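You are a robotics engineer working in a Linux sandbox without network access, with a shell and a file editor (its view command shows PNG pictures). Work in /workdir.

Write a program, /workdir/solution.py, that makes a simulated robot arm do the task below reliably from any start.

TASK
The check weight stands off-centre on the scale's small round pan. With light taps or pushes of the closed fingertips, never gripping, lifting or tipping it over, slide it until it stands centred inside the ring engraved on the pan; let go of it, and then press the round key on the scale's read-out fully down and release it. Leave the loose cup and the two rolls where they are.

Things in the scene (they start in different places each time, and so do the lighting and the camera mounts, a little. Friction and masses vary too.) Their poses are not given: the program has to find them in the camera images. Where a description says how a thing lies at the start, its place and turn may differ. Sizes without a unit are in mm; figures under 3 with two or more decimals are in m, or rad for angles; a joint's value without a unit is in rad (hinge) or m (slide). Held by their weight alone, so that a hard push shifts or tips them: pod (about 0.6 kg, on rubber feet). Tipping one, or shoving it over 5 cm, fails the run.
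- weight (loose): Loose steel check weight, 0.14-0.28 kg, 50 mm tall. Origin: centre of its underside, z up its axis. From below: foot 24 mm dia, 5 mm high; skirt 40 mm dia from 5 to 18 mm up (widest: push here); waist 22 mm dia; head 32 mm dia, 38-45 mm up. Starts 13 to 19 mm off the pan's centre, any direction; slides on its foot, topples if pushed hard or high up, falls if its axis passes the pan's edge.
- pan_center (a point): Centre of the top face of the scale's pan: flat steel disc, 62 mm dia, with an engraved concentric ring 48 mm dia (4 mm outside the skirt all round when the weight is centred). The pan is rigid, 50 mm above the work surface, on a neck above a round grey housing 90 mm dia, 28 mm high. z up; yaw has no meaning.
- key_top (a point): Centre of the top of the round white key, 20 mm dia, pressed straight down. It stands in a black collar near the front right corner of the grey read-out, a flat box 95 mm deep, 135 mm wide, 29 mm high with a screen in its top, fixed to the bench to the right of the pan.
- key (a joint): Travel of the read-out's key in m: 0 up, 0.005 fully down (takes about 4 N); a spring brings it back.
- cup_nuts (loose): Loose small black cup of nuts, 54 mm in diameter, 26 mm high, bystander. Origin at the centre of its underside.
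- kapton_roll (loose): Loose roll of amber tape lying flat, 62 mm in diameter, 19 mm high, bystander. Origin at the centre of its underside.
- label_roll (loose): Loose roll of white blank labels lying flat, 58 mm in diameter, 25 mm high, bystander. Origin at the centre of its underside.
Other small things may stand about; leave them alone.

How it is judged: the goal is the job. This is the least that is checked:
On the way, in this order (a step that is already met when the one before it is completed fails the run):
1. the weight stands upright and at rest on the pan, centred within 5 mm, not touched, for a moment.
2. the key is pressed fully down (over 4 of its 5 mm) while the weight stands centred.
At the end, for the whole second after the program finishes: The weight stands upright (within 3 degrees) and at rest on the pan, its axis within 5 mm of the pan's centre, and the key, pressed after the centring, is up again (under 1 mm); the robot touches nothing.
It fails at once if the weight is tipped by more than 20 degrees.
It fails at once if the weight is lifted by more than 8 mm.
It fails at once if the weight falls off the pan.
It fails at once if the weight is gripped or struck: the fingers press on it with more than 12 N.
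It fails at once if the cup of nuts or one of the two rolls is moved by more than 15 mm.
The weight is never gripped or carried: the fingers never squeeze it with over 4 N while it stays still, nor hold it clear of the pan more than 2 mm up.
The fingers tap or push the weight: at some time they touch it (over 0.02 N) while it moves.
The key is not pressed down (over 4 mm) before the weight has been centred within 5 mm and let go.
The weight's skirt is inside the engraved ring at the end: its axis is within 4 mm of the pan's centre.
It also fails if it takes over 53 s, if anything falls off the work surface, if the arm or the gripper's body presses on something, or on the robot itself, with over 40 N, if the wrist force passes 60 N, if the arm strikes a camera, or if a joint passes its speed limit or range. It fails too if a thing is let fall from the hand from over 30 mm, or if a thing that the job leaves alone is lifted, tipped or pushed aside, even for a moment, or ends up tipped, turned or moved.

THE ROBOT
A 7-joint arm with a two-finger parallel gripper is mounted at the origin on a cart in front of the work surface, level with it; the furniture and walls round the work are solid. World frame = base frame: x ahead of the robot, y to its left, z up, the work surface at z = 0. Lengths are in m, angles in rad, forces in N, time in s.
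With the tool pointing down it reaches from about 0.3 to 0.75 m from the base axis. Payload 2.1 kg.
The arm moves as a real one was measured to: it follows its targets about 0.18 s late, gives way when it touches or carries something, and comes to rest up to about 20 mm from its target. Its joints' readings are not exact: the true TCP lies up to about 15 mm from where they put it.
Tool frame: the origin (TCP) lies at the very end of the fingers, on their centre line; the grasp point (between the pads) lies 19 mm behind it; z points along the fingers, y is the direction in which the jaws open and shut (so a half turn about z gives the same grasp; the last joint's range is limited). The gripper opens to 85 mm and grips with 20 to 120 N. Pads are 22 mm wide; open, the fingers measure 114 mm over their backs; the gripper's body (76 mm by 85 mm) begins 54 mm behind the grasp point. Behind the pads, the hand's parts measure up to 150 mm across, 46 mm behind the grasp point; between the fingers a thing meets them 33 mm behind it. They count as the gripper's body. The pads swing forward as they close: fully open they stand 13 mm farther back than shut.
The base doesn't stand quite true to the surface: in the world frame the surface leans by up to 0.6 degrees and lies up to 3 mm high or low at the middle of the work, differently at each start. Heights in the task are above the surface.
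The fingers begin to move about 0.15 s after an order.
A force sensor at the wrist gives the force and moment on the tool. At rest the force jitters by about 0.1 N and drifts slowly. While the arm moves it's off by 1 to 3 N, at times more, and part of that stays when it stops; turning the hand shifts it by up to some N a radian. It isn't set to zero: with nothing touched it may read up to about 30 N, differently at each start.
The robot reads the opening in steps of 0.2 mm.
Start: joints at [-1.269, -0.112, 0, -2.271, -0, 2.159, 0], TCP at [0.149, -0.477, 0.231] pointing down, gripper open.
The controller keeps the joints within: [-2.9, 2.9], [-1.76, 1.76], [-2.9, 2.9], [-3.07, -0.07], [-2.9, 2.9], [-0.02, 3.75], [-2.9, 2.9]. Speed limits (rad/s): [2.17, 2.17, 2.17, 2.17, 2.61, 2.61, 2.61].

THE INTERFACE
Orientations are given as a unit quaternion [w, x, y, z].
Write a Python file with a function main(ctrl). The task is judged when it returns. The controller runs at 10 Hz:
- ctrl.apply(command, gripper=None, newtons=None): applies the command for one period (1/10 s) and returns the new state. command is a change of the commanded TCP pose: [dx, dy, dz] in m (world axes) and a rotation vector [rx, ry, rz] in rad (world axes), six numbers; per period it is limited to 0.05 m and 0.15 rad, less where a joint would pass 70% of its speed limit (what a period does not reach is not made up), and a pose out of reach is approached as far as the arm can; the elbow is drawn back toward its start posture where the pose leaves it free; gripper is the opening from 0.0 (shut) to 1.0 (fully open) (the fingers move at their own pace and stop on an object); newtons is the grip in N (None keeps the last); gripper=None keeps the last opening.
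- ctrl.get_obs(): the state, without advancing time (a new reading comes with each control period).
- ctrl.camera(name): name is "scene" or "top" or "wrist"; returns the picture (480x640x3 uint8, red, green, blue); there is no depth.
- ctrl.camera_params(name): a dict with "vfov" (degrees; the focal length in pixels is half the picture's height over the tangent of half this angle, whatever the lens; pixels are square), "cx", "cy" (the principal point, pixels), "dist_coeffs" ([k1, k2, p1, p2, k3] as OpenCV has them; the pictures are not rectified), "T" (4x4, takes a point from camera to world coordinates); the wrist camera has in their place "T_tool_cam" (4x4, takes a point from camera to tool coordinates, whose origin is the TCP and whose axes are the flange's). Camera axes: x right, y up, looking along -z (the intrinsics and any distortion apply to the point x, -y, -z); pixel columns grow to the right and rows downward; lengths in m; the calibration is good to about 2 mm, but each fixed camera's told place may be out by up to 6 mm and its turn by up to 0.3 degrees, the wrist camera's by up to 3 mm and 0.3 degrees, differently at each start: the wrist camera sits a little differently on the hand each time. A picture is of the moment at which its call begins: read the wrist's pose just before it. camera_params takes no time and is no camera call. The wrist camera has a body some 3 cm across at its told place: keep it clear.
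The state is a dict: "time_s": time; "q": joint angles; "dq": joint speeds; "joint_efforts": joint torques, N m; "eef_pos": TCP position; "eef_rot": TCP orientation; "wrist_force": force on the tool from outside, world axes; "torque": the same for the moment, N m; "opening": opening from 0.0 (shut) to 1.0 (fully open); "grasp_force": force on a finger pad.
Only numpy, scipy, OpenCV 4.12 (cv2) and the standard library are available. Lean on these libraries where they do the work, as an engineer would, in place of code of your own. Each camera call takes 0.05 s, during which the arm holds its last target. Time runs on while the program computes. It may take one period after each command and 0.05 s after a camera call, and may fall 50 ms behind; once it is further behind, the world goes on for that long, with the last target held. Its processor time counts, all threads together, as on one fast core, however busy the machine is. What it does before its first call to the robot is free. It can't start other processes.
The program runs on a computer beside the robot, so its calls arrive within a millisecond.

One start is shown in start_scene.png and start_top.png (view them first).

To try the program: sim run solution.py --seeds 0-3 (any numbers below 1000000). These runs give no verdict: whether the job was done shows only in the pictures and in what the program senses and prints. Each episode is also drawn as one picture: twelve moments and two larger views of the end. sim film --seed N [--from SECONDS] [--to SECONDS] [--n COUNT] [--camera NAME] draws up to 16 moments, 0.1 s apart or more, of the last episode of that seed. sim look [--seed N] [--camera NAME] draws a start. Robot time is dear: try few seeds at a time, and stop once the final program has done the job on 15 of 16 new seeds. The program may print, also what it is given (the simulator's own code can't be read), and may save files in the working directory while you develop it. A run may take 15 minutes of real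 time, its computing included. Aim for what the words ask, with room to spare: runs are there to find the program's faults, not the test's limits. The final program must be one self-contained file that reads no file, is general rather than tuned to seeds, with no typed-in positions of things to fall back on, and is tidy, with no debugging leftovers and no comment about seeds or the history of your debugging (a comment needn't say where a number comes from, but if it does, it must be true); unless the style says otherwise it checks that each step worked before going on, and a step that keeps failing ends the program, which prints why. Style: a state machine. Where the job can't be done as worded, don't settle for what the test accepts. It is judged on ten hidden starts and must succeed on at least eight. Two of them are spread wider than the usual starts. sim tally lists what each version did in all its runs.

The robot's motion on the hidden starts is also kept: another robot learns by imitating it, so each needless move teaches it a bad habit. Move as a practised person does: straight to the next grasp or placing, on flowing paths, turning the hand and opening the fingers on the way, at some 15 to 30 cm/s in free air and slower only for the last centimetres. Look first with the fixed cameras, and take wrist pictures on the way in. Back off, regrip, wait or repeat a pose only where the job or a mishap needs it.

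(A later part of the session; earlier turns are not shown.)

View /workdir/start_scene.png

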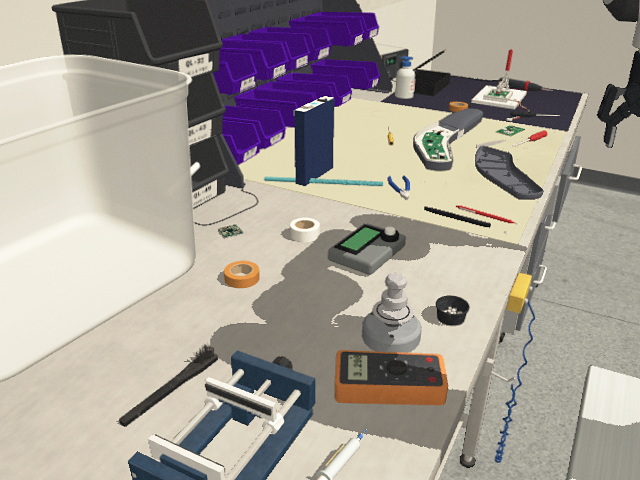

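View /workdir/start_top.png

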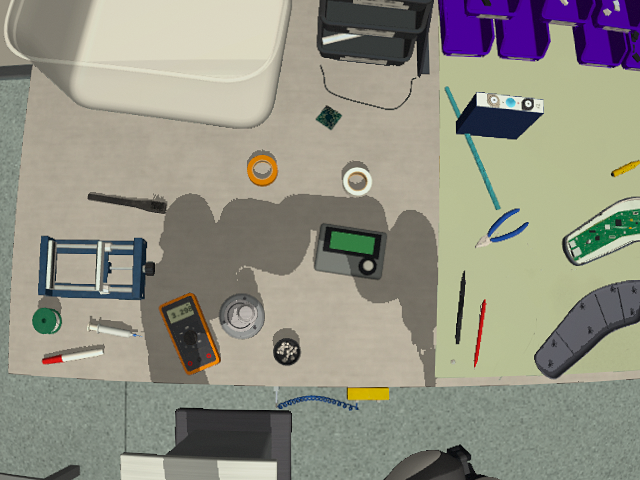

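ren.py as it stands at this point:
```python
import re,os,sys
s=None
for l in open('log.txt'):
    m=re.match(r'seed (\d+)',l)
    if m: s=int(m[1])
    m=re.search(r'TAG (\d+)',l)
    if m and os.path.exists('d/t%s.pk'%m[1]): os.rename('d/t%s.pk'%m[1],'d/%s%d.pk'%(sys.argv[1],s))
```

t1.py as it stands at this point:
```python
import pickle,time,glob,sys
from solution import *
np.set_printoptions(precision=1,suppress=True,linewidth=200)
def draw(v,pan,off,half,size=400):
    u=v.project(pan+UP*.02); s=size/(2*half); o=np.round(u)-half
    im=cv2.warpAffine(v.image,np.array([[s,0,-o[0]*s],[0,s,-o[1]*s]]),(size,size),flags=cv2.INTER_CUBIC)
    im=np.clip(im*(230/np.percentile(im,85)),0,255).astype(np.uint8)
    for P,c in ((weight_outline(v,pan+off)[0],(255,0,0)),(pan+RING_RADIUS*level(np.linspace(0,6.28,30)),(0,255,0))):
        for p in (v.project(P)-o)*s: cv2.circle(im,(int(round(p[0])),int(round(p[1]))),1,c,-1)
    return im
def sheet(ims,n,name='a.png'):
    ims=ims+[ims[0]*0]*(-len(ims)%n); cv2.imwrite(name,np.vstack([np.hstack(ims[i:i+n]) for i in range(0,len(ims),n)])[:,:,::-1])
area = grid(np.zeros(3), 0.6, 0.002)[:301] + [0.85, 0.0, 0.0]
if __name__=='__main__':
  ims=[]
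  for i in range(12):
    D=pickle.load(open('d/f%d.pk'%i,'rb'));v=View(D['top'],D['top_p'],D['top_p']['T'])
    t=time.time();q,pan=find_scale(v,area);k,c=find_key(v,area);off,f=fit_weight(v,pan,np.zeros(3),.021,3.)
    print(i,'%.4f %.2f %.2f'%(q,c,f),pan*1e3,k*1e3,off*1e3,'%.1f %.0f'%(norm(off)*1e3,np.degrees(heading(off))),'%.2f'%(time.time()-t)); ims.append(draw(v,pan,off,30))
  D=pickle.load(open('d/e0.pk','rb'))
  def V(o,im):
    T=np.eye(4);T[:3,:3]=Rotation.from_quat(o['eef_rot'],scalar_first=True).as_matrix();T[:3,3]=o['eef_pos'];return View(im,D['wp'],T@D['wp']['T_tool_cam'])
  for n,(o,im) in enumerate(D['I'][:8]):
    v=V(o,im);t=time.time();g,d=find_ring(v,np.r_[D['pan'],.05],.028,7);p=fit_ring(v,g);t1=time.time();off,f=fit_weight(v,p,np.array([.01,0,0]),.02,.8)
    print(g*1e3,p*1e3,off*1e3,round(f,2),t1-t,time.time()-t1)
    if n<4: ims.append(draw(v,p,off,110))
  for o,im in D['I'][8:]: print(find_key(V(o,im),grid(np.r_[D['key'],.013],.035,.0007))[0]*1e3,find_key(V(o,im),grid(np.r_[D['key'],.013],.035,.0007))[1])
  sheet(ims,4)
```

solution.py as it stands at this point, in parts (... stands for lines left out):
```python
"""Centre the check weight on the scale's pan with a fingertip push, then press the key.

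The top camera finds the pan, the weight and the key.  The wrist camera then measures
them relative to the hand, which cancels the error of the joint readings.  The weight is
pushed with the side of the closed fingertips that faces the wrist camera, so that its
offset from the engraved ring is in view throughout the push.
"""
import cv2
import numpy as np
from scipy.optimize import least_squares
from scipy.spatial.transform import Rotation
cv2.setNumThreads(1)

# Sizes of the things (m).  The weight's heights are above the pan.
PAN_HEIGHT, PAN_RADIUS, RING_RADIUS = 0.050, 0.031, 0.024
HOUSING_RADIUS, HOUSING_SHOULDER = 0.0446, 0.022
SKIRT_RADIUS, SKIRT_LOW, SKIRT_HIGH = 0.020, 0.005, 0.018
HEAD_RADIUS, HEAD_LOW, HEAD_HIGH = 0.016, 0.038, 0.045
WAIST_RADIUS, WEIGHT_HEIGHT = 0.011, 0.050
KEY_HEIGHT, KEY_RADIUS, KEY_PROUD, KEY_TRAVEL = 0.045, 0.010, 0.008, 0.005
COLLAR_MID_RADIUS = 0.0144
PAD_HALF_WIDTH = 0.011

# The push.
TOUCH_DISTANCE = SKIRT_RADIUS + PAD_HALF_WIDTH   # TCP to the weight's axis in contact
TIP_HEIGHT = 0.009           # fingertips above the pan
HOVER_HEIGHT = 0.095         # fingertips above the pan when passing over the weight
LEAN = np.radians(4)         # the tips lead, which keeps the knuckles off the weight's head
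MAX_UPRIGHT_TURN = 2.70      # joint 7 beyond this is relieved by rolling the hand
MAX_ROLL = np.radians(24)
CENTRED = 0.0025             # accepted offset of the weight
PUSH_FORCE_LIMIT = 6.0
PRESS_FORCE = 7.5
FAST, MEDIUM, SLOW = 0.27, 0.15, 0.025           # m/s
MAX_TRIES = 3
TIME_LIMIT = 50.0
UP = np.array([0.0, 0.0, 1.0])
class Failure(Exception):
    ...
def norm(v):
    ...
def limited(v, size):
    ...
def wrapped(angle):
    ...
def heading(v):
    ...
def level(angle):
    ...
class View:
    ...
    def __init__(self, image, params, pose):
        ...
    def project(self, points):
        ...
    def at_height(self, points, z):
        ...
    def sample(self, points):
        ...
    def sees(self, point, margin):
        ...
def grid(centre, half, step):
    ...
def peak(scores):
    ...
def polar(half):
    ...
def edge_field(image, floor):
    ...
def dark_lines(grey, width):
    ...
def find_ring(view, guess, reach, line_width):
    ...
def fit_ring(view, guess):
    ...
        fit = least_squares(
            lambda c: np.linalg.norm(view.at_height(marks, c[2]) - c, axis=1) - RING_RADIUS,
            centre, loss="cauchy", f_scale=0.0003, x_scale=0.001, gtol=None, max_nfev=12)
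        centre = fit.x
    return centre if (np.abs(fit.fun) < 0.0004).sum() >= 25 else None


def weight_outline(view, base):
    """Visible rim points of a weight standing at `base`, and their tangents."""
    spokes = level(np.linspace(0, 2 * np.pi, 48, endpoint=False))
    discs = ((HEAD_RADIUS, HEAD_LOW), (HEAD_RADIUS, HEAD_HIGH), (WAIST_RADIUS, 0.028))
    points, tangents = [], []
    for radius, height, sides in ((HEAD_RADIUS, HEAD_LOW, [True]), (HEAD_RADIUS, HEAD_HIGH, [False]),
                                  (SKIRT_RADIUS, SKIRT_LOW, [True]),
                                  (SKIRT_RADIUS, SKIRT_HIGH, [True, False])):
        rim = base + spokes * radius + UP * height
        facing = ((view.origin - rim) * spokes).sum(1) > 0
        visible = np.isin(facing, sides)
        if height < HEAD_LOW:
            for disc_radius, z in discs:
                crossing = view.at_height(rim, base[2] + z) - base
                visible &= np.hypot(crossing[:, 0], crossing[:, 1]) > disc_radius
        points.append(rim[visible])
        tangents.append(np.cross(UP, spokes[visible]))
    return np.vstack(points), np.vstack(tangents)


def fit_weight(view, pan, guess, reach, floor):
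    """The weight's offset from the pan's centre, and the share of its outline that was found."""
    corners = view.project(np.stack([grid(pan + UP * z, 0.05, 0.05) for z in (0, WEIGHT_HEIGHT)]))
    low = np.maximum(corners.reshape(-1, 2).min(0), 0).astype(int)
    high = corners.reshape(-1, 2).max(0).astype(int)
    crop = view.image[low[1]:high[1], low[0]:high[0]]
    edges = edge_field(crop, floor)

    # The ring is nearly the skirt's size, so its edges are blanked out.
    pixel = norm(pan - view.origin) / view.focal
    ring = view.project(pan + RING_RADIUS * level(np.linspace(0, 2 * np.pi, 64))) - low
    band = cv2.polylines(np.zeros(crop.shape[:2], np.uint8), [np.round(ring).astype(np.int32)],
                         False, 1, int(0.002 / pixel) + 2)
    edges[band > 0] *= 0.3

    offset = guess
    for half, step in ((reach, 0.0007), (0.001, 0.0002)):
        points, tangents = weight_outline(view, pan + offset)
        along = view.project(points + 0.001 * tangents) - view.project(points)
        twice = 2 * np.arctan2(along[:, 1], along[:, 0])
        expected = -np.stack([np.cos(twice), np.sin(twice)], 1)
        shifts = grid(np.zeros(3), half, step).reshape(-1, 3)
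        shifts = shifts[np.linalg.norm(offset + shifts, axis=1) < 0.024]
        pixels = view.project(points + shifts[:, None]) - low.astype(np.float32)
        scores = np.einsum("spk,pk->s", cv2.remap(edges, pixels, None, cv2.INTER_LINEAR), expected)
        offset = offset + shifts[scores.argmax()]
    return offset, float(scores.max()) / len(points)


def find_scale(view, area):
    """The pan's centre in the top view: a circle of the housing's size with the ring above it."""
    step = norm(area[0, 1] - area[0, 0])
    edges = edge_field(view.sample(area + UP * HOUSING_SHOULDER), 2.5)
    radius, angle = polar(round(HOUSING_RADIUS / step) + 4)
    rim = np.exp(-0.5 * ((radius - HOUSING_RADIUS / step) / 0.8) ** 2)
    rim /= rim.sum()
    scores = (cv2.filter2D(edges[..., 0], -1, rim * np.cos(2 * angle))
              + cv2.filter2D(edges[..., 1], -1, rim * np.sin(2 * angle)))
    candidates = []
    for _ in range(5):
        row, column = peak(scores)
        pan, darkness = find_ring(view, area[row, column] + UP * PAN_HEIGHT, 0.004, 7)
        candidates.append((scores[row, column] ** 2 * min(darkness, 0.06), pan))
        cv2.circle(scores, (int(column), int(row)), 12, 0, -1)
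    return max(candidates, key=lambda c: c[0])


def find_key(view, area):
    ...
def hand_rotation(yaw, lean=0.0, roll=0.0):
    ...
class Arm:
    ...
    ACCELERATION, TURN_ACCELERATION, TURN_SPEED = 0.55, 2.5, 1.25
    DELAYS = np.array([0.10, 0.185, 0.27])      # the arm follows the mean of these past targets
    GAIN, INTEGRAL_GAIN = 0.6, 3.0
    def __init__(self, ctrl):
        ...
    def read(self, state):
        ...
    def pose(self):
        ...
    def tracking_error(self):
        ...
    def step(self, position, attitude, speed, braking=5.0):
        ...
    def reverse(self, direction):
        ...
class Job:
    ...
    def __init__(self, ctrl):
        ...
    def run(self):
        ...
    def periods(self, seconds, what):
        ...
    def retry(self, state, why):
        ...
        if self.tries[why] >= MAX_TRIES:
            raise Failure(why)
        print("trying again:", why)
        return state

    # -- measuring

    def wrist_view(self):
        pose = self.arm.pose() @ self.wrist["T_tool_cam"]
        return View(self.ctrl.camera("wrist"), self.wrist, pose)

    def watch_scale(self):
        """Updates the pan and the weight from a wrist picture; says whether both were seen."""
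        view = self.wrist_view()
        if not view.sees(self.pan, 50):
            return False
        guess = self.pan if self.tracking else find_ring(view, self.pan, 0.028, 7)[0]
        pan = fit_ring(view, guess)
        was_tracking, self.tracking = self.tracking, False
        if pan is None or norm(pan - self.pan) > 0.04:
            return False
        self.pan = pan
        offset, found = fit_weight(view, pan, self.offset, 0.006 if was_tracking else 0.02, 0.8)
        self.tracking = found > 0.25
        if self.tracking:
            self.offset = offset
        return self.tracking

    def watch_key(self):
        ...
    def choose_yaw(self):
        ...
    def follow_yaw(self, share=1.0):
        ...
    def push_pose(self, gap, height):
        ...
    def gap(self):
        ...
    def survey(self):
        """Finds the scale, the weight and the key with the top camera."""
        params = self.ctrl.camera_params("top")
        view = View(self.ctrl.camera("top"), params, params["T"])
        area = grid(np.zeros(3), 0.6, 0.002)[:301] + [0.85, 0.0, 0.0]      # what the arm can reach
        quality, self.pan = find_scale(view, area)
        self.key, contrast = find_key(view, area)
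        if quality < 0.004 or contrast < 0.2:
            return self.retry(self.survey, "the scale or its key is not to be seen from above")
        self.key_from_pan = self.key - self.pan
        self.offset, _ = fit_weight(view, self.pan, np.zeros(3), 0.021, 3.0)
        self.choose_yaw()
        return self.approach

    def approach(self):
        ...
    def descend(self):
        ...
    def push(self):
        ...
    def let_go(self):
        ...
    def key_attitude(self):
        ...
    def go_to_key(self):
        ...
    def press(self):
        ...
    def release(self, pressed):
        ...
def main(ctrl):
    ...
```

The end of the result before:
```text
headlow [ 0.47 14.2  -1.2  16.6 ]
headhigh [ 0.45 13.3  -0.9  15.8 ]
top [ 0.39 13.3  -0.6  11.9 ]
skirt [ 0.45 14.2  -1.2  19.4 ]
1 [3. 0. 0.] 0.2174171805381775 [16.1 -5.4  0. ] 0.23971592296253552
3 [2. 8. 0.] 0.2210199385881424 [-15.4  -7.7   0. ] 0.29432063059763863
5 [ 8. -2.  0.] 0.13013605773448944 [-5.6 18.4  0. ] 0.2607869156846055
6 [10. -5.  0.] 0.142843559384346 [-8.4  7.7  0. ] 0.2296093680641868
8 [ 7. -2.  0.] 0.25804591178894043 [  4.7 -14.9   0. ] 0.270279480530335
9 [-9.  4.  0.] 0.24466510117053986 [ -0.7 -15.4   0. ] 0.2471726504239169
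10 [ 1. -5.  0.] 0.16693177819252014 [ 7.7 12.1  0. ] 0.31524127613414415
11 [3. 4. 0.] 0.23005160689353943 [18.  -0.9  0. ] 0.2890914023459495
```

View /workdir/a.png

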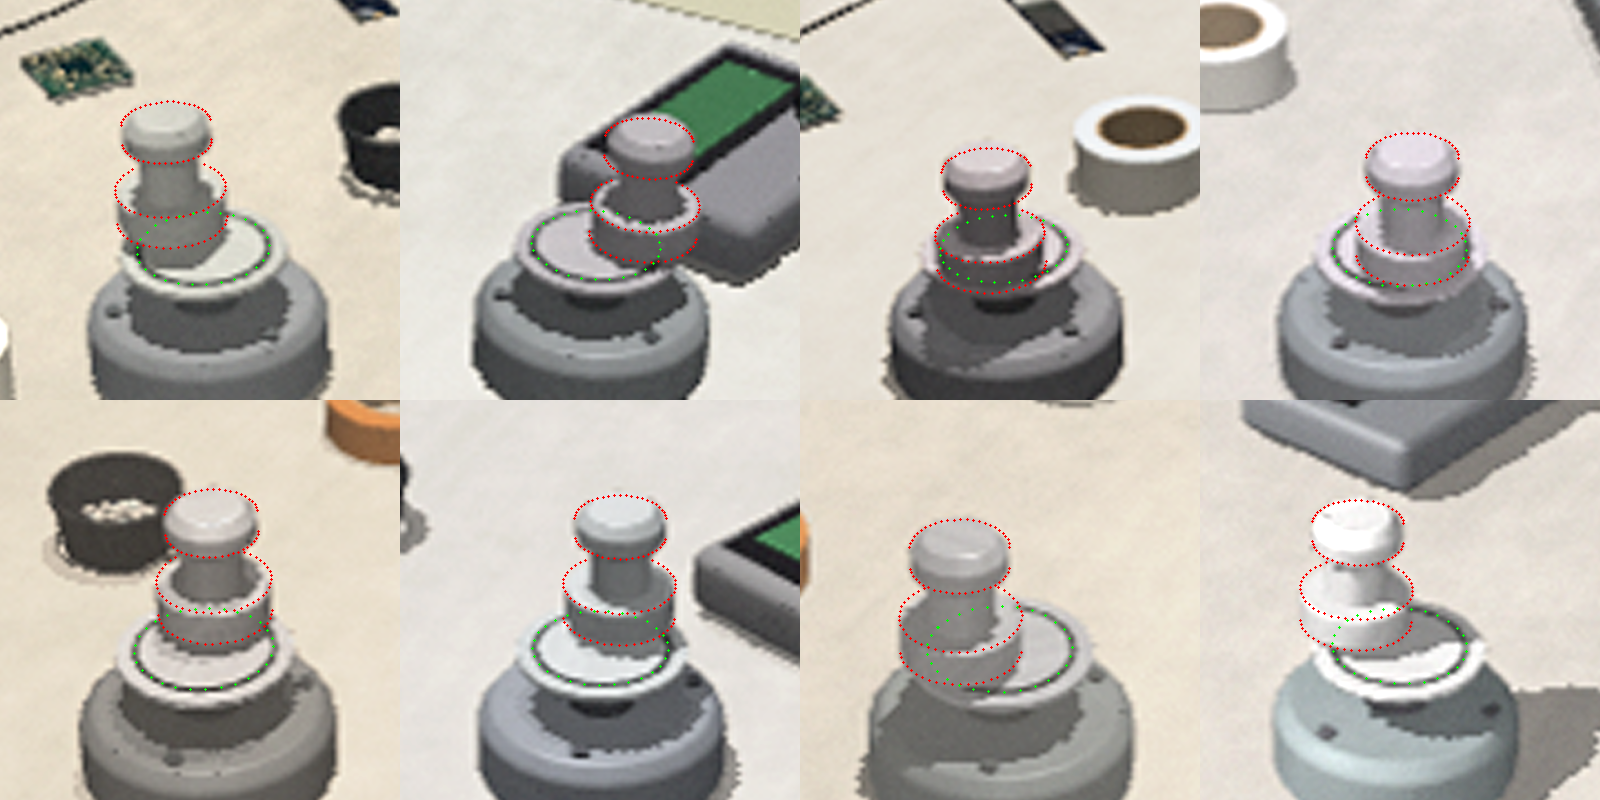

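```bash
cd /workdir; python3 - <<'E'
s=open('solution.py').read()
a=s.index('def weight_outline'); b=s.index('def find_scale')
s=s[:a]+'''def weight_outline(view, base):
    """Visible rim points of a weight standing at `base`, and their tangents."""
    spokes = level(np.linspace(0, 2 * np.pi, 48, endpoint=False))
    near, far, all_round = [True], [False], [True, False]
    rims = ((TOP_RADIUS, WEIGHT_HEIGHT, all_round),
            (HEAD_RADIUS, HEAD_HIGH, far), (HEAD_RADIUS, HEAD_LOW, near),
            (SKIRT_RADIUS, SKIRT_HIGH, all_round), (SKIRT_RADIUS, SKIRT_LOW, near))
    screens = ((HEAD_RADIUS, HEAD_HIGH), (HEAD_RADIUS, HEAD_LOW), (WAIST_RADIUS, 0.028))
    points, tangents = [], []
    for radius, height, sides in rims:
        rim = base + spokes * (radius - EDGE_ROUNDING) + UP * height
        visible = np.isin(((view.origin - rim) * spokes).sum(1) > 0, sides)
        if height < HEAD_LOW:
            for screen_radius, z in screens:
                crossing = view.at_height(rim, base[2] + z) - base
                visible &= np.hypot(crossing[:, 0], crossing[:, 1]) > screen_radius
        points.append(rim[visible])
        tangents.append(np.cross(UP, spokes[visible]))
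    return np.vstack(points), np.vstack(tangents)


class OutlineMatcher:
    """Scores places of the weight on the pan against the edges in one picture."""

    def __init__(self, view, pan, floor):
        self.view, self.pan = view, pan
        box = np.stack([grid(pan + UP * z, 0.05, 0.05) for z in (0, WEIGHT_HEIGHT)])
        corners = view.project(box).reshape(-1, 2)
        self.corner = np.floor(np.maximum(corners.min(0), 0))
        (left, top), (right, bottom) = self.corner.astype(int), corners.max(0).astype(int)
        self.edges = edge_field(view.image[top:bottom, left:right], floor)

        # The ring is nearly the skirt's size, so its edges are played down.
        pixel = norm(pan - view.origin) / view.focal
        ring = view.project(pan + RING_RADIUS * level(np.linspace(0, 2 * np.pi, 64))) - self.corner
        band = cv2.polylines(np.zeros(self.edges.shape[:2], np.uint8),
                             [np.round(ring).astype(np.int32)], False, 1, int(0.002 / pixel) + 2)
        self.edges[band > 0] *= 0.3

    def scores(self, offset, shifts):
        """Mean agreement of the outline with the edges for each `offset + shift`."""
        points, tangents = weight_outline(self.view, self.pan + offset)
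        along = self.view.project(points + 0.001 * tangents) - self.view.project(points)
        twice = 2 * np.arctan2(along[:, 1], along[:, 0])
        expected = -np.stack([np.cos(twice), np.sin(twice)], 1)
        pixels = self.view.project(points + shifts[:, None]) - self.corner
        found = cv2.remap(self.edges, pixels, None, cv2.INTER_LINEAR)
        return np.einsum("spk,pk->s", found, expected) / len(points)


def fit_weight(matchers, guess, reach):
    """The weight's offset from the pan's centre, and how well its outline matches there."""
    offset = guess
    for half, step in ((reach, 0.0006), (0.001, 0.0002)):
        shifts = grid(np.zeros(3), half, step).reshape(-1, 3)
        shifts = shifts[np.linalg.norm(offset + shifts, axis=1) < MAX_OFFSET]
        scores = np.mean([matcher.scores(offset, shifts) for matcher in matchers], axis=0)
        offset = offset + shifts[scores.argmax()]
    return offset, float(scores.max())


'''+s[b:]
s=s.replace("WAIST_RADIUS, WEIGHT_HEIGHT = 0.011, 0.050\n","WAIST_RADIUS, TOP_RADIUS, WEIGHT_HEIGHT = 0.011, 0.0122, 0.050\nEDGE_ROUNDING = 0.0002       # the weight's rims look this much smaller than they are\nMAX_OFFSET = 0.025\n")
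s=s.replace("offset, found = fit_weight(view, pan, self.offset, 0.006 if was_tracking else 0.02, 0.8)\n        self.tracking = found > 0.25","offset, match = fit_weight([OutlineMatcher(view, pan, 0.8)], self.offset,\n                                   0.006 if was_tracking else 0.018)\n        self.tracking = match > 0.2")
s=s.replace('''        """Finds the scale, the weight and the key with the top camera."""
        params = self.ctrl.camera_params("top")
        view = View(self.ctrl.camera("top"), params, params["T"])
''','''        """Finds the scale, the weight and the key with the fixed cameras."""
        top, side = self.fixed_view("top"), self.fixed_view("scene")
''').replace("find_scale(view, area)\n        self.key, contrast = find_key(view, area)","find_scale(top, area)\n        self.key, contrast = find_key(top, area)")
s=s.replace("self.offset, _ = fit_weight(view, self.pan, np.zeros(3), 0.021, 3.0)\n","""matchers = [OutlineMatcher(top, self.pan, 3.0)]
        if side.sees(self.pan, 40):
            matchers.append(OutlineMatcher(side, find_ring(side, self.pan, 0.022, 9)[0], 3.0))
        self.offset, _ = fit_weight(matchers, np.zeros(3), 0.021)
""")
s=s.replace('''    def wrist_view(self):''','''    def fixed_view(self, name):
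        params = self.ctrl.camera_params(name)
        return View(self.ctrl.camera(name), params, params["T"])

    def wrist_view(self):''').replace("The top camera finds the pan","The fixed cameras find the pan")
open('solution.py','w').write(s)
s=open('t1.py').read(); s=s[:s.index("if __name__")]; open('t1.py','w').write(s)
E
cat > hook.py <<'E'

import pickle, sys
_main=main; _L=[]; _I=[]; _J=[]; _W=[]
_fw=fit_weight
def fit_weight(m,g,r):
    x=_fw(m,g,r); _W.append((len(_I)-1,m[0].pan.copy(),x[0].copy(),x[1])); return x
_init=Job.__init__
def _i(s,c): _init(s,c); _J.append(s)
Job.__init__=_i
class _C:
    def __init__(s,c): s.c=c
    def __getattr__(s,n): return getattr(s.c,n)
    def camera(s,n):
        im=s.c.camera(n); _I.append((n,_J[0].arm.time,_J[0].arm.pose(),im,len(_L))); return im
    def apply(s,*a,**k):
        o=s.c.apply(*a,**k); j=_J[0]
        _L.append(dict(o,st=sys._getframe(2).f_code.co_name,ref=j.arm.reference.copy(),trim=j.arm.trim.copy(),pan=j.pan.copy(),off=j.offset.copy(),yaw=j.yaw,key=j.key.copy(),trk=j.tracking)); return o
def main(ctrl):
    try: _main(_C(ctrl))
    finally:
        P={n:ctrl.camera_params(n) for n in ('top','scene','wrist')}
        end={n:ctrl.camera(n) for n in ('top','scene')}
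        tag='%08d'%int(P['top']['T'][0,3]*1e8); print('TAG',tag)
        pickle.dump(dict(L=_L,I=_I,W=_W,P=P,end=end),open('d/t%s.pk'%tag,'wb'))
E
cat > run.sh <<'E'
cat solution.py hook.py > dev.py; sim run dev.py --seeds $1 > log.txt; python3 ren.py r; grep -v -e TAG -e printed log.txt
E
cat > show.py <<'E'
from t1 import *
def load(s): return pickle.load(open('d/r%s.pk'%s,'rb'))
def wv(D,i): n,t,T,im,_=D['I'][i]; return View(im,D['P']['wrist'],T@D['P']['wrist']['T_tool_cam'])
if __name__=='__main__':
  D=load(sys.argv[1]); t0=float(sys.argv[2]) if len(sys.argv)>2 else 0
  M={D['I'][i][4]:m for i,p,o,m in D['W']}
  for n,o in enumerate(D['L']):
    if o['time_s']<t0: continue
    b=level(o['yaw']);l=np.cross(UP,b);B=np.array([b,l,UP]);R=Rotation.from_quat(o['eef_rot'],scalar_first=True)
    rel=B@(o['eef_pos']-o['pan']-o['off'])-[.031,0,0] if o['st'] in('approach','descend','push','let_go') else o['eef_pos']-o['key']
    print('%5.2f %-9s'%(o['time_s'],o['st']),'rel',rel*1e3,'off',(B@o['off'])[:2]*1e3,'pan',o['pan']*1e3,'yaw %.1f'%np.degrees(o['yaw']),'m %.2f'%M.get(n,0),'rerr',np.degrees((R*hand_rotation(*o['ref'][3:]).inv()).as_rotvec()),'F',B@(o['wrist_force']-D['L'][0]['wrist_force']),'q7 %.2f'%o['q'][6])
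  W=D['W'][1:]; idx=np.linspace(0,len(W)-1,12).astype(int)
  sheet([draw(wv(D,W[i][0]),W[i][1],W[i][2],120) for i in idx],4)
E
python3 - <<'E'
from t1 import *
for i in range(12):
    F=pickle.load(open('d/f%d.pk'%i,'rb'));v=View(F['top'],F['top_p'],F['top_p']['T']);s=View(F['scene'],F['scene_p'],F['scene_p']['T'])
    pan=find_scale(v,area)[1];m=[OutlineMatcher(v,pan,3.),OutlineMatcher(s,find_ring(s,pan,.022,9)[0],3.)]
    print(i,[(round(norm(o)*1e3,1),round(np.degrees(heading(o))),round(f,2)) for o,f in (fit_weight(x,np.zeros(3),.021) for x in (m[:1],m[1:],m))])
E
sh run.sh 0; python3 show.py 0
```

View /workdir/a.png

```text
0 [(13.0, -14, 0.35), (14.2, -9, 0.28), (13.8, -9, 0.3)]
1 [(15.7, -18, 0.33), (16.0, -15, 0.27), (15.8, -16, 0.3)]
2 [(13.4, 25, 0.31), (14.9, 24, 0.29), (14.3, 25, 0.29)]
3 [(17.4, -148, 0.4), (17.8, -159, 0.37), (17.6, -150, 0.36)]
4 [(12.1, 29, 0.38), (15.6, 33, 0.37), (15.4, 32, 0.33)]
5 [(16.6, 108, 0.46), (18.7, 106, 0.31), (17.1, 106, 0.36)]
6 [(11.1, 128, 0.3), (14.7, 132, 0.27), (12.0, 133, 0.25)]
7 [(15.0, 76, 0.43), (15.9, 73, 0.38), (15.4, 73, 0.4)]
8 [(13.6, -80, 0.31), (14.6, -73, 0.25), (13.9, -74, 0.28)]
9 [(13.5, -82, 0.32), (13.3, -95, 0.29), (13.2, -91, 0.26)]
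10 [(14.5, 60, 0.37), (15.4, 65, 0.35), (14.8, 63, 0.36)]
11 [(17.2, 2, 0.33), (17.8, 1, 0.31), (17.6, 2, 0.32)]
seed 0: ran (11.62 s, 0.17 s of it while the program computed)
  peaks (forces smoothed over 0.04 s; joint_speed as a share of its limit): {'wrist_N': 12.59, 'joint_speed': 0.3}
    weight is 0.3 mm off centre
    key went down 5.8 mm under 11.6 N
    done
seed 0 drawn, picture: /workdir/pics/film_27_0.png
1 run
 0.37 approach  rel [-415.1 -358.   180.1] off [13.8 -0. ] pan [ 571. -182.   50.] yaw -9.2 m 0.30 rerr [ 0.1  0.  -1.4] F [0. 0. 0.] q7 0.00
 0.47 approach  rel [-414.5 -357.3  179.8] off [13.8 -0. ] pan [ 571. -182.   50.] yaw -9.2 m 0.00 rerr [-0.2 -0.1 -6.6] F [-1.1 -0.5  0.3] q7 -0.00
 0.57 approach  rel [-408.6 -352.6  178.2] off [13.8 -0. ] pan [ 571. -182.   50.] yaw -9.2 m 0.00 rerr [-0.3 -0.1 -9.1] F [-1.7  0.  -1. ] q7 -0.03
 0.67 approach  rel [-395.2 -342.2  175.3] off [13.8 -0. ] pan [ 571. -182.   50.] yaw -9.2 m 0.00 rerr [ -0.4  -0.1 -11.3] F [-1.7  0.2  0.8] q7 -0.07
 0.77 approach  rel [-377.1 -327.8  172. ] off [13.8 -0. ] pan [ 571. -182.   50.] yaw -9.2 m 0.00 rerr [ -0.4  -0.2 -13. ] F [-3.2 -1.1  1.7] q7 -0.12
 0.87 approach  rel [-356.7 -310.6  168.9] off [13.8 -0. ] pan [ 571. -182.   50.] yaw -9.2 m 0.00 rerr [ -0.4  -0.2 -13.7] F [-1.9 -0.9 -0.7] q7 -0.18
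 0.97 approach  rel [-335.6 -292.   165.8] off [13.8 -0. ] pan [ 571. -182.   50.] yaw -9.2 m 0.00 rerr [ -0.3  -0.3 -14. ] F [-3.1 -1.3 -0.7] q7 -0.24
 1.07 approach  rel [-314.9 -273.3  162.6] off [13.8 -0. ] pan [ 571. -182.   50.] yaw -9.2 m 0.00 rerr [ -0.2  -0.5 -13.4] F [-2.9  1.3  0.5] q7 -0.30
 1.17 approach  rel [-294.9 -254.7  158.4] off [13.8 -0. ] pan [ 571. -182.   50.] yaw -9.2 m 0.00 rerr [  0.   -0.6 -12.2] F [-2.2 -0.7 -0.4] q7 -0.36
 1.27 approach  rel [-275.9 -235.8  153.1] off [13.8 -0. ] pan [ 571. -182.   50.] yaw -9.2 m 0.00 rerr [  0.2  -0.8 -10.7] F [-3.8 -0.7  0.1] q7 -0.41
 1.37 approach  rel [-257.5 -217.4  147.9] off [13.8 -0. ] pan [ 571. -182.   50.] yaw -9.2 m 0.00 rerr [ 0.3 -0.8 -9. ] F [-4.4  0.9 -0.6] q7 -0.45
 1.47 approach  rel [-238.8 -200.2  143.6] off [13.8 -0. ] pan [ 571. -182.   50.] yaw -9.2 m 0.00 rerr [ 0.3 -0.6 -6.7] F [-3.9 -1.4 -0. ] q7 -0.47
 1.57 approach  rel [-219.2 -183.6  140.1] off [13.8 -0. ] pan [ 571. -182.   50.] yaw -9.2 m 0.00 rerr [ 0.3 -0.4 -4.1] F [-4.7 -1.7  0.4] q7 -0.47
 1.67 approach  rel [-199.4 -167.2  136.6] off [13.8 -0. ] pan [ 571. -182.   50.] yaw -9.2 m 0.00 rerr [ 0.4 -0.4 -1.5] F [-3.3 -2.3  0.6] q7 -0.47
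 1.77 approach  rel [-179.6 -151.6  133.1] off [13.8 -0. ] pan [ 571. -182.   50.] yaw -9.2 m 0.00 rerr [ 0.5 -0.4  0.1] F [-4.9 -0.8 -0.3] q7 -0.45
 1.87 approach  rel [-159.4 -136.2  129.3] off [13.8 -0. ] pan [ 571. -182.   50.] yaw -9.2 m 0.00 rerr [ 0.4 -0.4  0.8] F [-3.8 -2.4  0.5] q7 -0.41
 1.97 approach  rel [-138.6 -120.3  125.2] off [13.8 -0. ] pan [ 571. -182.   50.] yaw -9.2 m 0.00 rerr [ 0.3 -0.4  1.1] F [-3.3 -2.9  0.2] q7 -0.37
 2.07 approach  rel [-117.1 -104.   120.9] off [13.8 -0. ] pan [ 571. -182.   50.] yaw -9.2 m 0.00 rerr [ 0.1 -0.6  1.1] F [-4.  -2.8 -0.1] q7 -0.32
 2.17 approach  rel [-95.2 -87.5 116.5] off [13.8 -0. ] pan [ 571. -182.   50.] yaw -9.2 m 0.00 rerr [ 0.  -0.8  1.2] F [-4.9 -2.3 -0.1] q7 -0.27
 2.27 approach  rel [-74.  -70.9 112. ] off [13.8 -0. ] pan [ 571. -182.   50.] yaw -9.2 m 0.00 rerr [-0.  -1.   1.1] F [-4.5 -1.8  1. ] q7 -0.22
 2.37 approach  rel [-53.8 -54.1 107.9] off [13.8 -0. ] pan [ 571. -182.   50.] yaw -9.2 m 0.00 rerr [ 0.1 -0.9  1.1] F [-4.9 -2.1 -0.2] q7 -0.18
 2.47 approach  rel [-35.  -38.1 104.2] off [13.8 -0. ] pan [ 571. -182.   50.] yaw -9.2 m 0.00 rerr [ 0.3 -0.8  1.1] F [-4.  -1.4  0.4] q7 -0.15
 2.62 descend   rel [-16.  -11.9  88.1] off [14. -0.] pan [ 572.4 -193.    61. ] yaw -3.3 m 0.40 rerr [ 0.5 -0.5 -0.5] F [-3.7 -1.1  0.1] q7 -0.11
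 2.77 descend   rel [-0.5 -5.3 82.5] off [13.6 -0. ] pan [ 572.6 -193.3   61.7] yaw -3.3 m 0.39 rerr [ 0.5 -0.3 -3.1] F [-3.5 -0.4 -0.4] q7 -0.10
 2.92 descend   rel [ 9.7 -4.4 78.1] off [13.6 -0. ] pan [ 572.8 -193.3   61.9] yaw -3.4 m 0.41 rerr [ 0.1 -0.1 -3. ] F [-3.7 -1.6  0.1] q7 -0.10
 3.07 descend   rel [17.4 -4.  75.3] off [13.4 -0. ] pan [ 572.8 -193.2   62. ] yaw -3.4 m 0.44 rerr [-0.2  0.1 -2.4] F [-4.3 -1.7  0.8] q7 -0.11
 3.22 descend   rel [20.5 -2.4 68.6] off [13.4 -0. ] pan [ 572.8 -193.2   62.1] yaw -3.4 m 0.45 rerr [-0.1  0.4 -1.4] F [-4.3 -2.5  1.6] q7 -0.12
 3.37 descend   rel [19.9 -0.5 52.5] off [13.6 -0.1] pan [ 572.8 -193.1   61.8] yaw -3.9 m 0.45 rerr [ 0.1  0.9 -0.5] F [-4.8 -2.9  0.7] q7 -0.13
 3.52 descend   rel [22.  -1.6 30.6] off [13.6  0. ] pan [ 572.8 -192.6   61.8] yaw -3.6 m 0.46 rerr [ 0.2  0.9 -0.4] F [-4.4 -1.6 -0.7] q7 -0.13
 3.67 descend   rel [25.2 -3.1 12.8] off [13.4  0. ] pan [ 572.8 -192.    62. ] yaw -3.5 m 0.44 rerr [ 0.2  0.4 -0.2] F [-4.6 -2.2 -0.6] q7 -0.14
 3.82 descend   rel [25.  -3.9  4.5] off [13.4  0. ] pan [ 572.8 -191.6   62. ] yaw -3.4 m 0.42 rerr [-0.   0.  -0.1] F [-4.1 -2.   0.1] q7 -0.14
 3.97 descend   rel [22.2 -3.8  2.7] off [13.6  0. ] pan [ 572.7 -191.3   62. ] yaw -3.4 m 0.42 rerr [-0.2 -0.  -0. ] F [-4.7 -2.1 -0.2] q7 -0.14
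 4.12 descend   rel [17.9 -3.9  4.9] off [13.6  0. ] pan [ 572.8 -191.2   62.1] yaw -3.4 m 0.40 rerr [-0.5  0.2  0.1] F [-4.3 -2.6  0.4] q7 -0.14
 4.27 descend   rel [14.3 -4.1  7.5] off [13.4 -0. ] pan [ 572.8 -191.1   62.1] yaw -3.4 m 0.43 rerr [-0.7  0.4  0.2] F [-4.4 -2.4  0.5] q7 -0.15
 4.42 descend   rel [11.2 -3.7  8.8] off [13.6  0. ] pan [ 572.8 -191.1   62.1] yaw -3.4 m 0.42 rerr [-0.6  0.3  0.2] F [-5.  -1.9  0.4] q7 -0.15
 4.57 descend   rel [ 8.9 -2.2  8.7] off [13.4 -0. ] pan [ 572.8 -191.1   62.1] yaw -3.4 m 0.41 rerr [-0.2  0.1  0.1] F [-4.5 -2.1  0.2] q7 -0.16
 4.72 push      rel [ 6.9 -0.6  8. ] off [13.6  0. ] pan [ 572.9 -191.    62.2] yaw -3.4 m 0.37 rerr [ 0.1 -0.   0. ] F [-4.7 -2.1  0.5] q7 -0.16
 4.87 push      rel [5.  0.2 7.6] off [13.6  0. ] pan [ 572.9 -191.    62.2] yaw -3.4 m 0.35 rerr [ 0.  0. -0.] F [-4.6 -2.3  0.5] q7 -0.16
 5.02 push      rel [ 2.6 -0.3  7.9] off [13.6  0.1] pan [ 572.9 -190.9   62.3] yaw -3.1 m 0.35 rerr [-0.2  0.1 -0.1] F [-4.5 -2.3  0.3] q7 -0.16
 5.17 push      rel [-0.8 -0.7  8.6] off [13.8 -0. ] pan [ 572.9 -190.8   62.3] yaw -3.2 m 0.34 rerr [-0.2  0.1 -0. ] F [-5. -3.  0.] q7 -0.17
 5.32 push      rel [-4.2 -1.3  9.2] off [13.6  0.1] pan [ 572.9 -190.8   62.3] yaw -3.0 m 0.34 rerr [-0.1 -0.1 -0.1] F [-4.1 -2.2 -0.5] q7 -0.18
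 5.47 push      rel [-5.1 -1.2  9. ] off [10.4 -0. ] pan [ 572.9 -190.7   62.4] yaw -3.1 m 0.33 rerr [ 0.  -0.1 -0. ] F [-4.5 -2.2  0.3] q7 -0.18
 5.62 push      rel [-4.6 -0.5  9. ] off [ 6.2 -0. ] pan [ 572.9 -190.6   62.3] yaw -3.3 m 0.34 rerr [ 0.  -0.   0.1] F [-4.7 -1.9  0.6] q7 -0.19
 5.77 push      rel [-3.2  0.3  9. ] off [ 2.6 -0.1] pan [ 573.  -190.5   62.4] yaw -3.3 m 0.34 rerr [-0.   0.1  0.2] F [-4.1 -2.2  0. ] q7 -0.19
 5.92 let_go    rel [-1.4  0.4  8.9] off [0.4 0.4] pan [ 573.  -190.5   62.5] yaw -3.3 m 0.31 rerr [-0.1  0.1  0.1] F [-3.9 -2.2  0.2] q7 -0.19
 6.07 let_go    rel [ 4.8  0.8 13. ] off [-0.2  0.4] pan [ 573.  -190.5   62.6] yaw -3.3 m 0.31 rerr [-0.2 -0.5  0.2] F [-4.9 -1.6  0.6] q7 -0.19
 6.22 let_go    rel [13.8  1.5 20.5] off [-0.2  0.4] pan [ 573.1 -190.6   62.6] yaw -3.3 m 0.34 rerr [-0.4 -1.2  0.2] F [-4.6 -3.   0.5] q7 -0.19
 6.37 let_go    rel [18.7  1.7 29. ] off [-0.4  0.2] pan [ 573.1 -190.8   62.7] yaw -3.3 m 0.40 rerr [-0.3 -0.9  0.1] F [-5.1 -2.4  0. ] q7 -0.19
 6.52 let_go    rel [22.3  0.7 42.3] off [-0.2  0.2] pan [ 573.1 -191.2   62.6] yaw -3.3 m 0.40 rerr [-0.2 -0.4 -0.2] F [-5.3 -2.9 -0.4] q7 -0.19
 6.67 let_go    rel [24.3 -0.1 61.3] off [-0.2  0.2] pan [ 573.  -191.7   62.6] yaw -3.3 m 0.39 rerr [-0.1 -0.1 -0.3] F [-3.5 -2.4  0.2] q7 -0.19
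 6.82 go_to_key rel [144.7 190.1  87.7] off [-0.2  0.2] pan [ 573.  -192.2   62.7] yaw -3.3 m 0.39 rerr [ 0.1  2.8 -0.2] F [-4.1 -2.1  0.6] q7 -0.20
 6.92 go_to_key rel [145.6 187.6 100.4] off [-0.2  0.2] pan [ 573.  -192.2   62.7] yaw -3.3 m 0.00 rerr [ 0.1  2.6 -0. ] F [-4.7 -0.9  1.2] q7 -0.21
 7.02 go_to_key rel [140.  178.  111.3] off [-0.2  0.2] pan [ 573.  -192.2   62.7] yaw -3.3 m 0.00 rerr [0.1 1.7 0.2] F [-4.  -0.8  1.1] q7 -0.24
 7.12 go_to_key rel [127.4 160.3 119.5] off [-0.2  0.2] pan [ 573.  -192.2   62.7] yaw -3.3 m 0.00 rerr [0.  1.2 0.2] F [-4.8 -0.7  1.6] q7 -0.28
 7.22 go_to_key rel [111.4 138.3 123.6] off [-0.2  0.2] pan [ 573.  -192.2   62.7] yaw -3.3 m 0.00 rerr [0.  1.  0.1] F [-5.1 -1.2  0.7] q7 -0.32
 7.32 go_to_key rel [ 94.2 114.9 123.7] off [-0.2  0.2] pan [ 573.  -192.2   62.7] yaw -3.3 m 0.00 rerr [ 0.1  0.8 -0. ] F [-4.2 -1.7  1. ] q7 -0.37
 7.42 go_to_key rel [ 77.   92.2 119.7] off [-0.2  0.2] pan [ 573.  -192.2   62.7] yaw -3.3 m 0.00 rerr [ 0.1  0.7 -0.1] F [-5.9 -2.1  1.3] q7 -0.42
 7.52 go_to_key rel [ 60.6  71.4 111.8] off [-0.2  0.2] pan [ 573.  -192.2   62.7] yaw -3.3 m 0.00 rerr [ 0.2  0.7 -0.1] F [-4.7 -2.5  0.4] q7 -0.46
 7.62 go_to_key rel [ 44.8  53.2 102.2] off [-0.2  0.2] pan [ 573.  -192.2   62.7] yaw -3.3 m 0.00 rerr [ 0.2  0.7 -0.1] F [-5.1 -2.6 -0.5] q7 -0.50
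 7.77 go_to_key rel [25.9 34.  90.7] off [-0.2  0.2] pan [ 573.  -192.2   62.7] yaw -3.3 m 0.00 rerr [ 0.3  0.6 -0.2] F [-5.9 -2.6 -0.2] q7 -0.55
 7.92 press     rel [14.9 21.9 84.6] off [-0.2  0.2] pan [ 573.  -192.2   62.7] yaw -3.3 m 0.00 rerr [ 0.3  0.5 -0.1] F [-5.3 -1.2  0.9] q7 -0.58
 8.07 press     rel [ 9.1 14.5 75.4] off [-0.2  0.2] pan [ 573.  -192.2   62.7] yaw -3.3 m 0.00 rerr [0.1 0.1 0. ] F [-5.4 -1.6  0.8] q7 -0.60
 8.22 press     rel [ 4.9  9.3 55.8] off [-0.2  0.2] pan [ 573.  -192.2   62.7] yaw -3.3 m 0.00 rerr [ 0.  -0.   0.1] F [-5.6 -1.8  0.7] q7 -0.62
 8.37 press     rel [ 1.7  6.  30.7] off [-0.2  0.2] pan [ 573.  -192.2   62.7] yaw -3.3 m 0.00 rerr [0.1 0.1 0.1] F [-5.2 -3.3 -0.7] q7 -0.63
 8.52 press     rel [-0.3  4.1 11. ] off [-0.2  0.2] pan [ 573.  -192.2   62.7] yaw -3.3 m 0.00 rerr [0.2 0.3 0.1] F [-5.3 -1.7 -0.8] q7 -0.63
 8.62 press     rel [-1.1  3.1  4.1] off [-0.2  0.2] pan [ 573.  -192.2   62.7] yaw -3.3 m 0.00 rerr [0.2 0.4 0. ] F [-4.7 -2.9 -0.9] q7 -0.63
 8.72 press     rel [-1.3  1.7  2.1] off [-0.2  0.2] pan [ 573.  -192.2   62.7] yaw -3.3 m 0.00 rerr [ 0.1  0.3 -0. ] F [-4.7 -1.8  0.2] q7 -0.63
 8.82 press     rel [-1.1  0.2  2.5] off [-0.2  0.2] pan [ 573.  -192.2   62.7] yaw -3.3 m 0.00 rerr [-0.   0.1 -0. ] F [-4.9 -1.9 -0.2] q7 -0.63
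 8.92 press     rel [-1.  -0.5  2.6] off [-0.2  0.2] pan [ 573.  -192.2   62.7] yaw -3.3 m 0.00 rerr [-0.1 -0.  -0. ] F [-4.8 -2.2  0.3] q7 -0.63
 9.02 press     rel [-1.  -0.6  2.7] off [-0.2  0.2] pan [ 573.  -192.2   62.7] yaw -3.3 m 0.00 rerr [-0.1 -0.  -0. ] F [-4.6 -2.   0.2] q7 -0.63
 9.12 press     rel [-1.  -0.4  2.3] off [-0.2  0.2] pan [ 573.  -192.2   62.7] yaw -3.3 m 0.00 rerr [-0.1 -0.  -0. ] F [-4.8 -2.3  0.4] q7 -0.63
 9.22 press     rel [-1.  -0.3  0.8] off [-0.2  0.2] pan [ 573.  -192.2   62.7] yaw -3.3 m 0.00 rerr [-0.1 -0.  -0. ] F [-5.3 -2.5  1.9] q7 -0.63
 9.32 press     rel [-0.9 -0.3 -1.7] off [-0.2  0.2] pan [ 573.  -192.2   62.7] yaw -3.3 m 0.00 rerr [-0.1  0.  -0. ] F [-5.6 -1.9  3. ] q7 -0.63
 9.42 press     rel [-0.7 -0.5 -3.4] off [-0.2  0.2] pan [ 573.  -192.2   62.7] yaw -3.3 m 0.00 rerr [-0.1 -0.  -0. ] F [-10.1   1.    9.3] q7 -0.63
 9.52 press     rel [-0.8 -0.4 -3.5] off [-0.2  0.2] pan [ 573.  -192.2   62.7] yaw -3.3 m 0.00 rerr [-0.1 -0.  -0. ] F [-9.7  0.4 10.7] q7 -0.63
 9.62 release   rel [-0.8 -0.4 -3.5] off [-0.2  0.2] pan [ 573.  -192.2   62.7] yaw -3.3 m 0.00 rerr [-0.1 -0.1 -0. ] F [-9.3  0.3 11.4] q7 -0.63
 9.72 release   rel [-0.6 -0.5 -2.6] off [-0.2  0.2] pan [ 573.  -192.2   62.7] yaw -3.3 m 0.00 rerr [-0.1 -0.1 -0. ] F [-8.5 -0.9  2.7] q7 -0.63
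 9.82 release   rel [-0.2 -0.7  1.3] off [-0.2  0.2] pan [ 573.  -192.2   62.7] yaw -3.3 m 0.00 rerr [-0.1 -0.2 -0. ] F [-6.  -1.5  0.3] q7 -0.63
 9.92 release   rel [ 2.6 -1.6  9.8] off [-0.2  0.2] pan [ 573.  -192.2   62.7] yaw -3.3 m 0.00 rerr [-0.3 -0.5  0. ] F [-4.8 -1.7 -1. ] q7 -0.63
10.02 release   rel [ 4.9 -1.9 21.2] off [-0.2  0.2] pan [ 573.  -192.2   62.7] yaw -3.3 m 0.00 rerr [-0.3 -0.7  0.1] F [-5.  -1.4 -0.7] q7 -0.63
10.12 release   rel [ 5.2 -1.4 32. ] off [-0.2  0.2] pan [ 573.  -192.2   62.7] yaw -3.3 m 0.00 rerr [-0.2 -0.7  0.1] F [-3.6 -2.2 -0.1] q7 -0.63
10.22 release   rel [ 4.  -0.6 39.4] off [-0.2  0.2] pan [ 573.  -192.2   62.7] yaw -3.3 m 0.00 rerr [-0.1 -0.5  0.1] F [-5.2 -1.9  0.6] q7 -0.63
```

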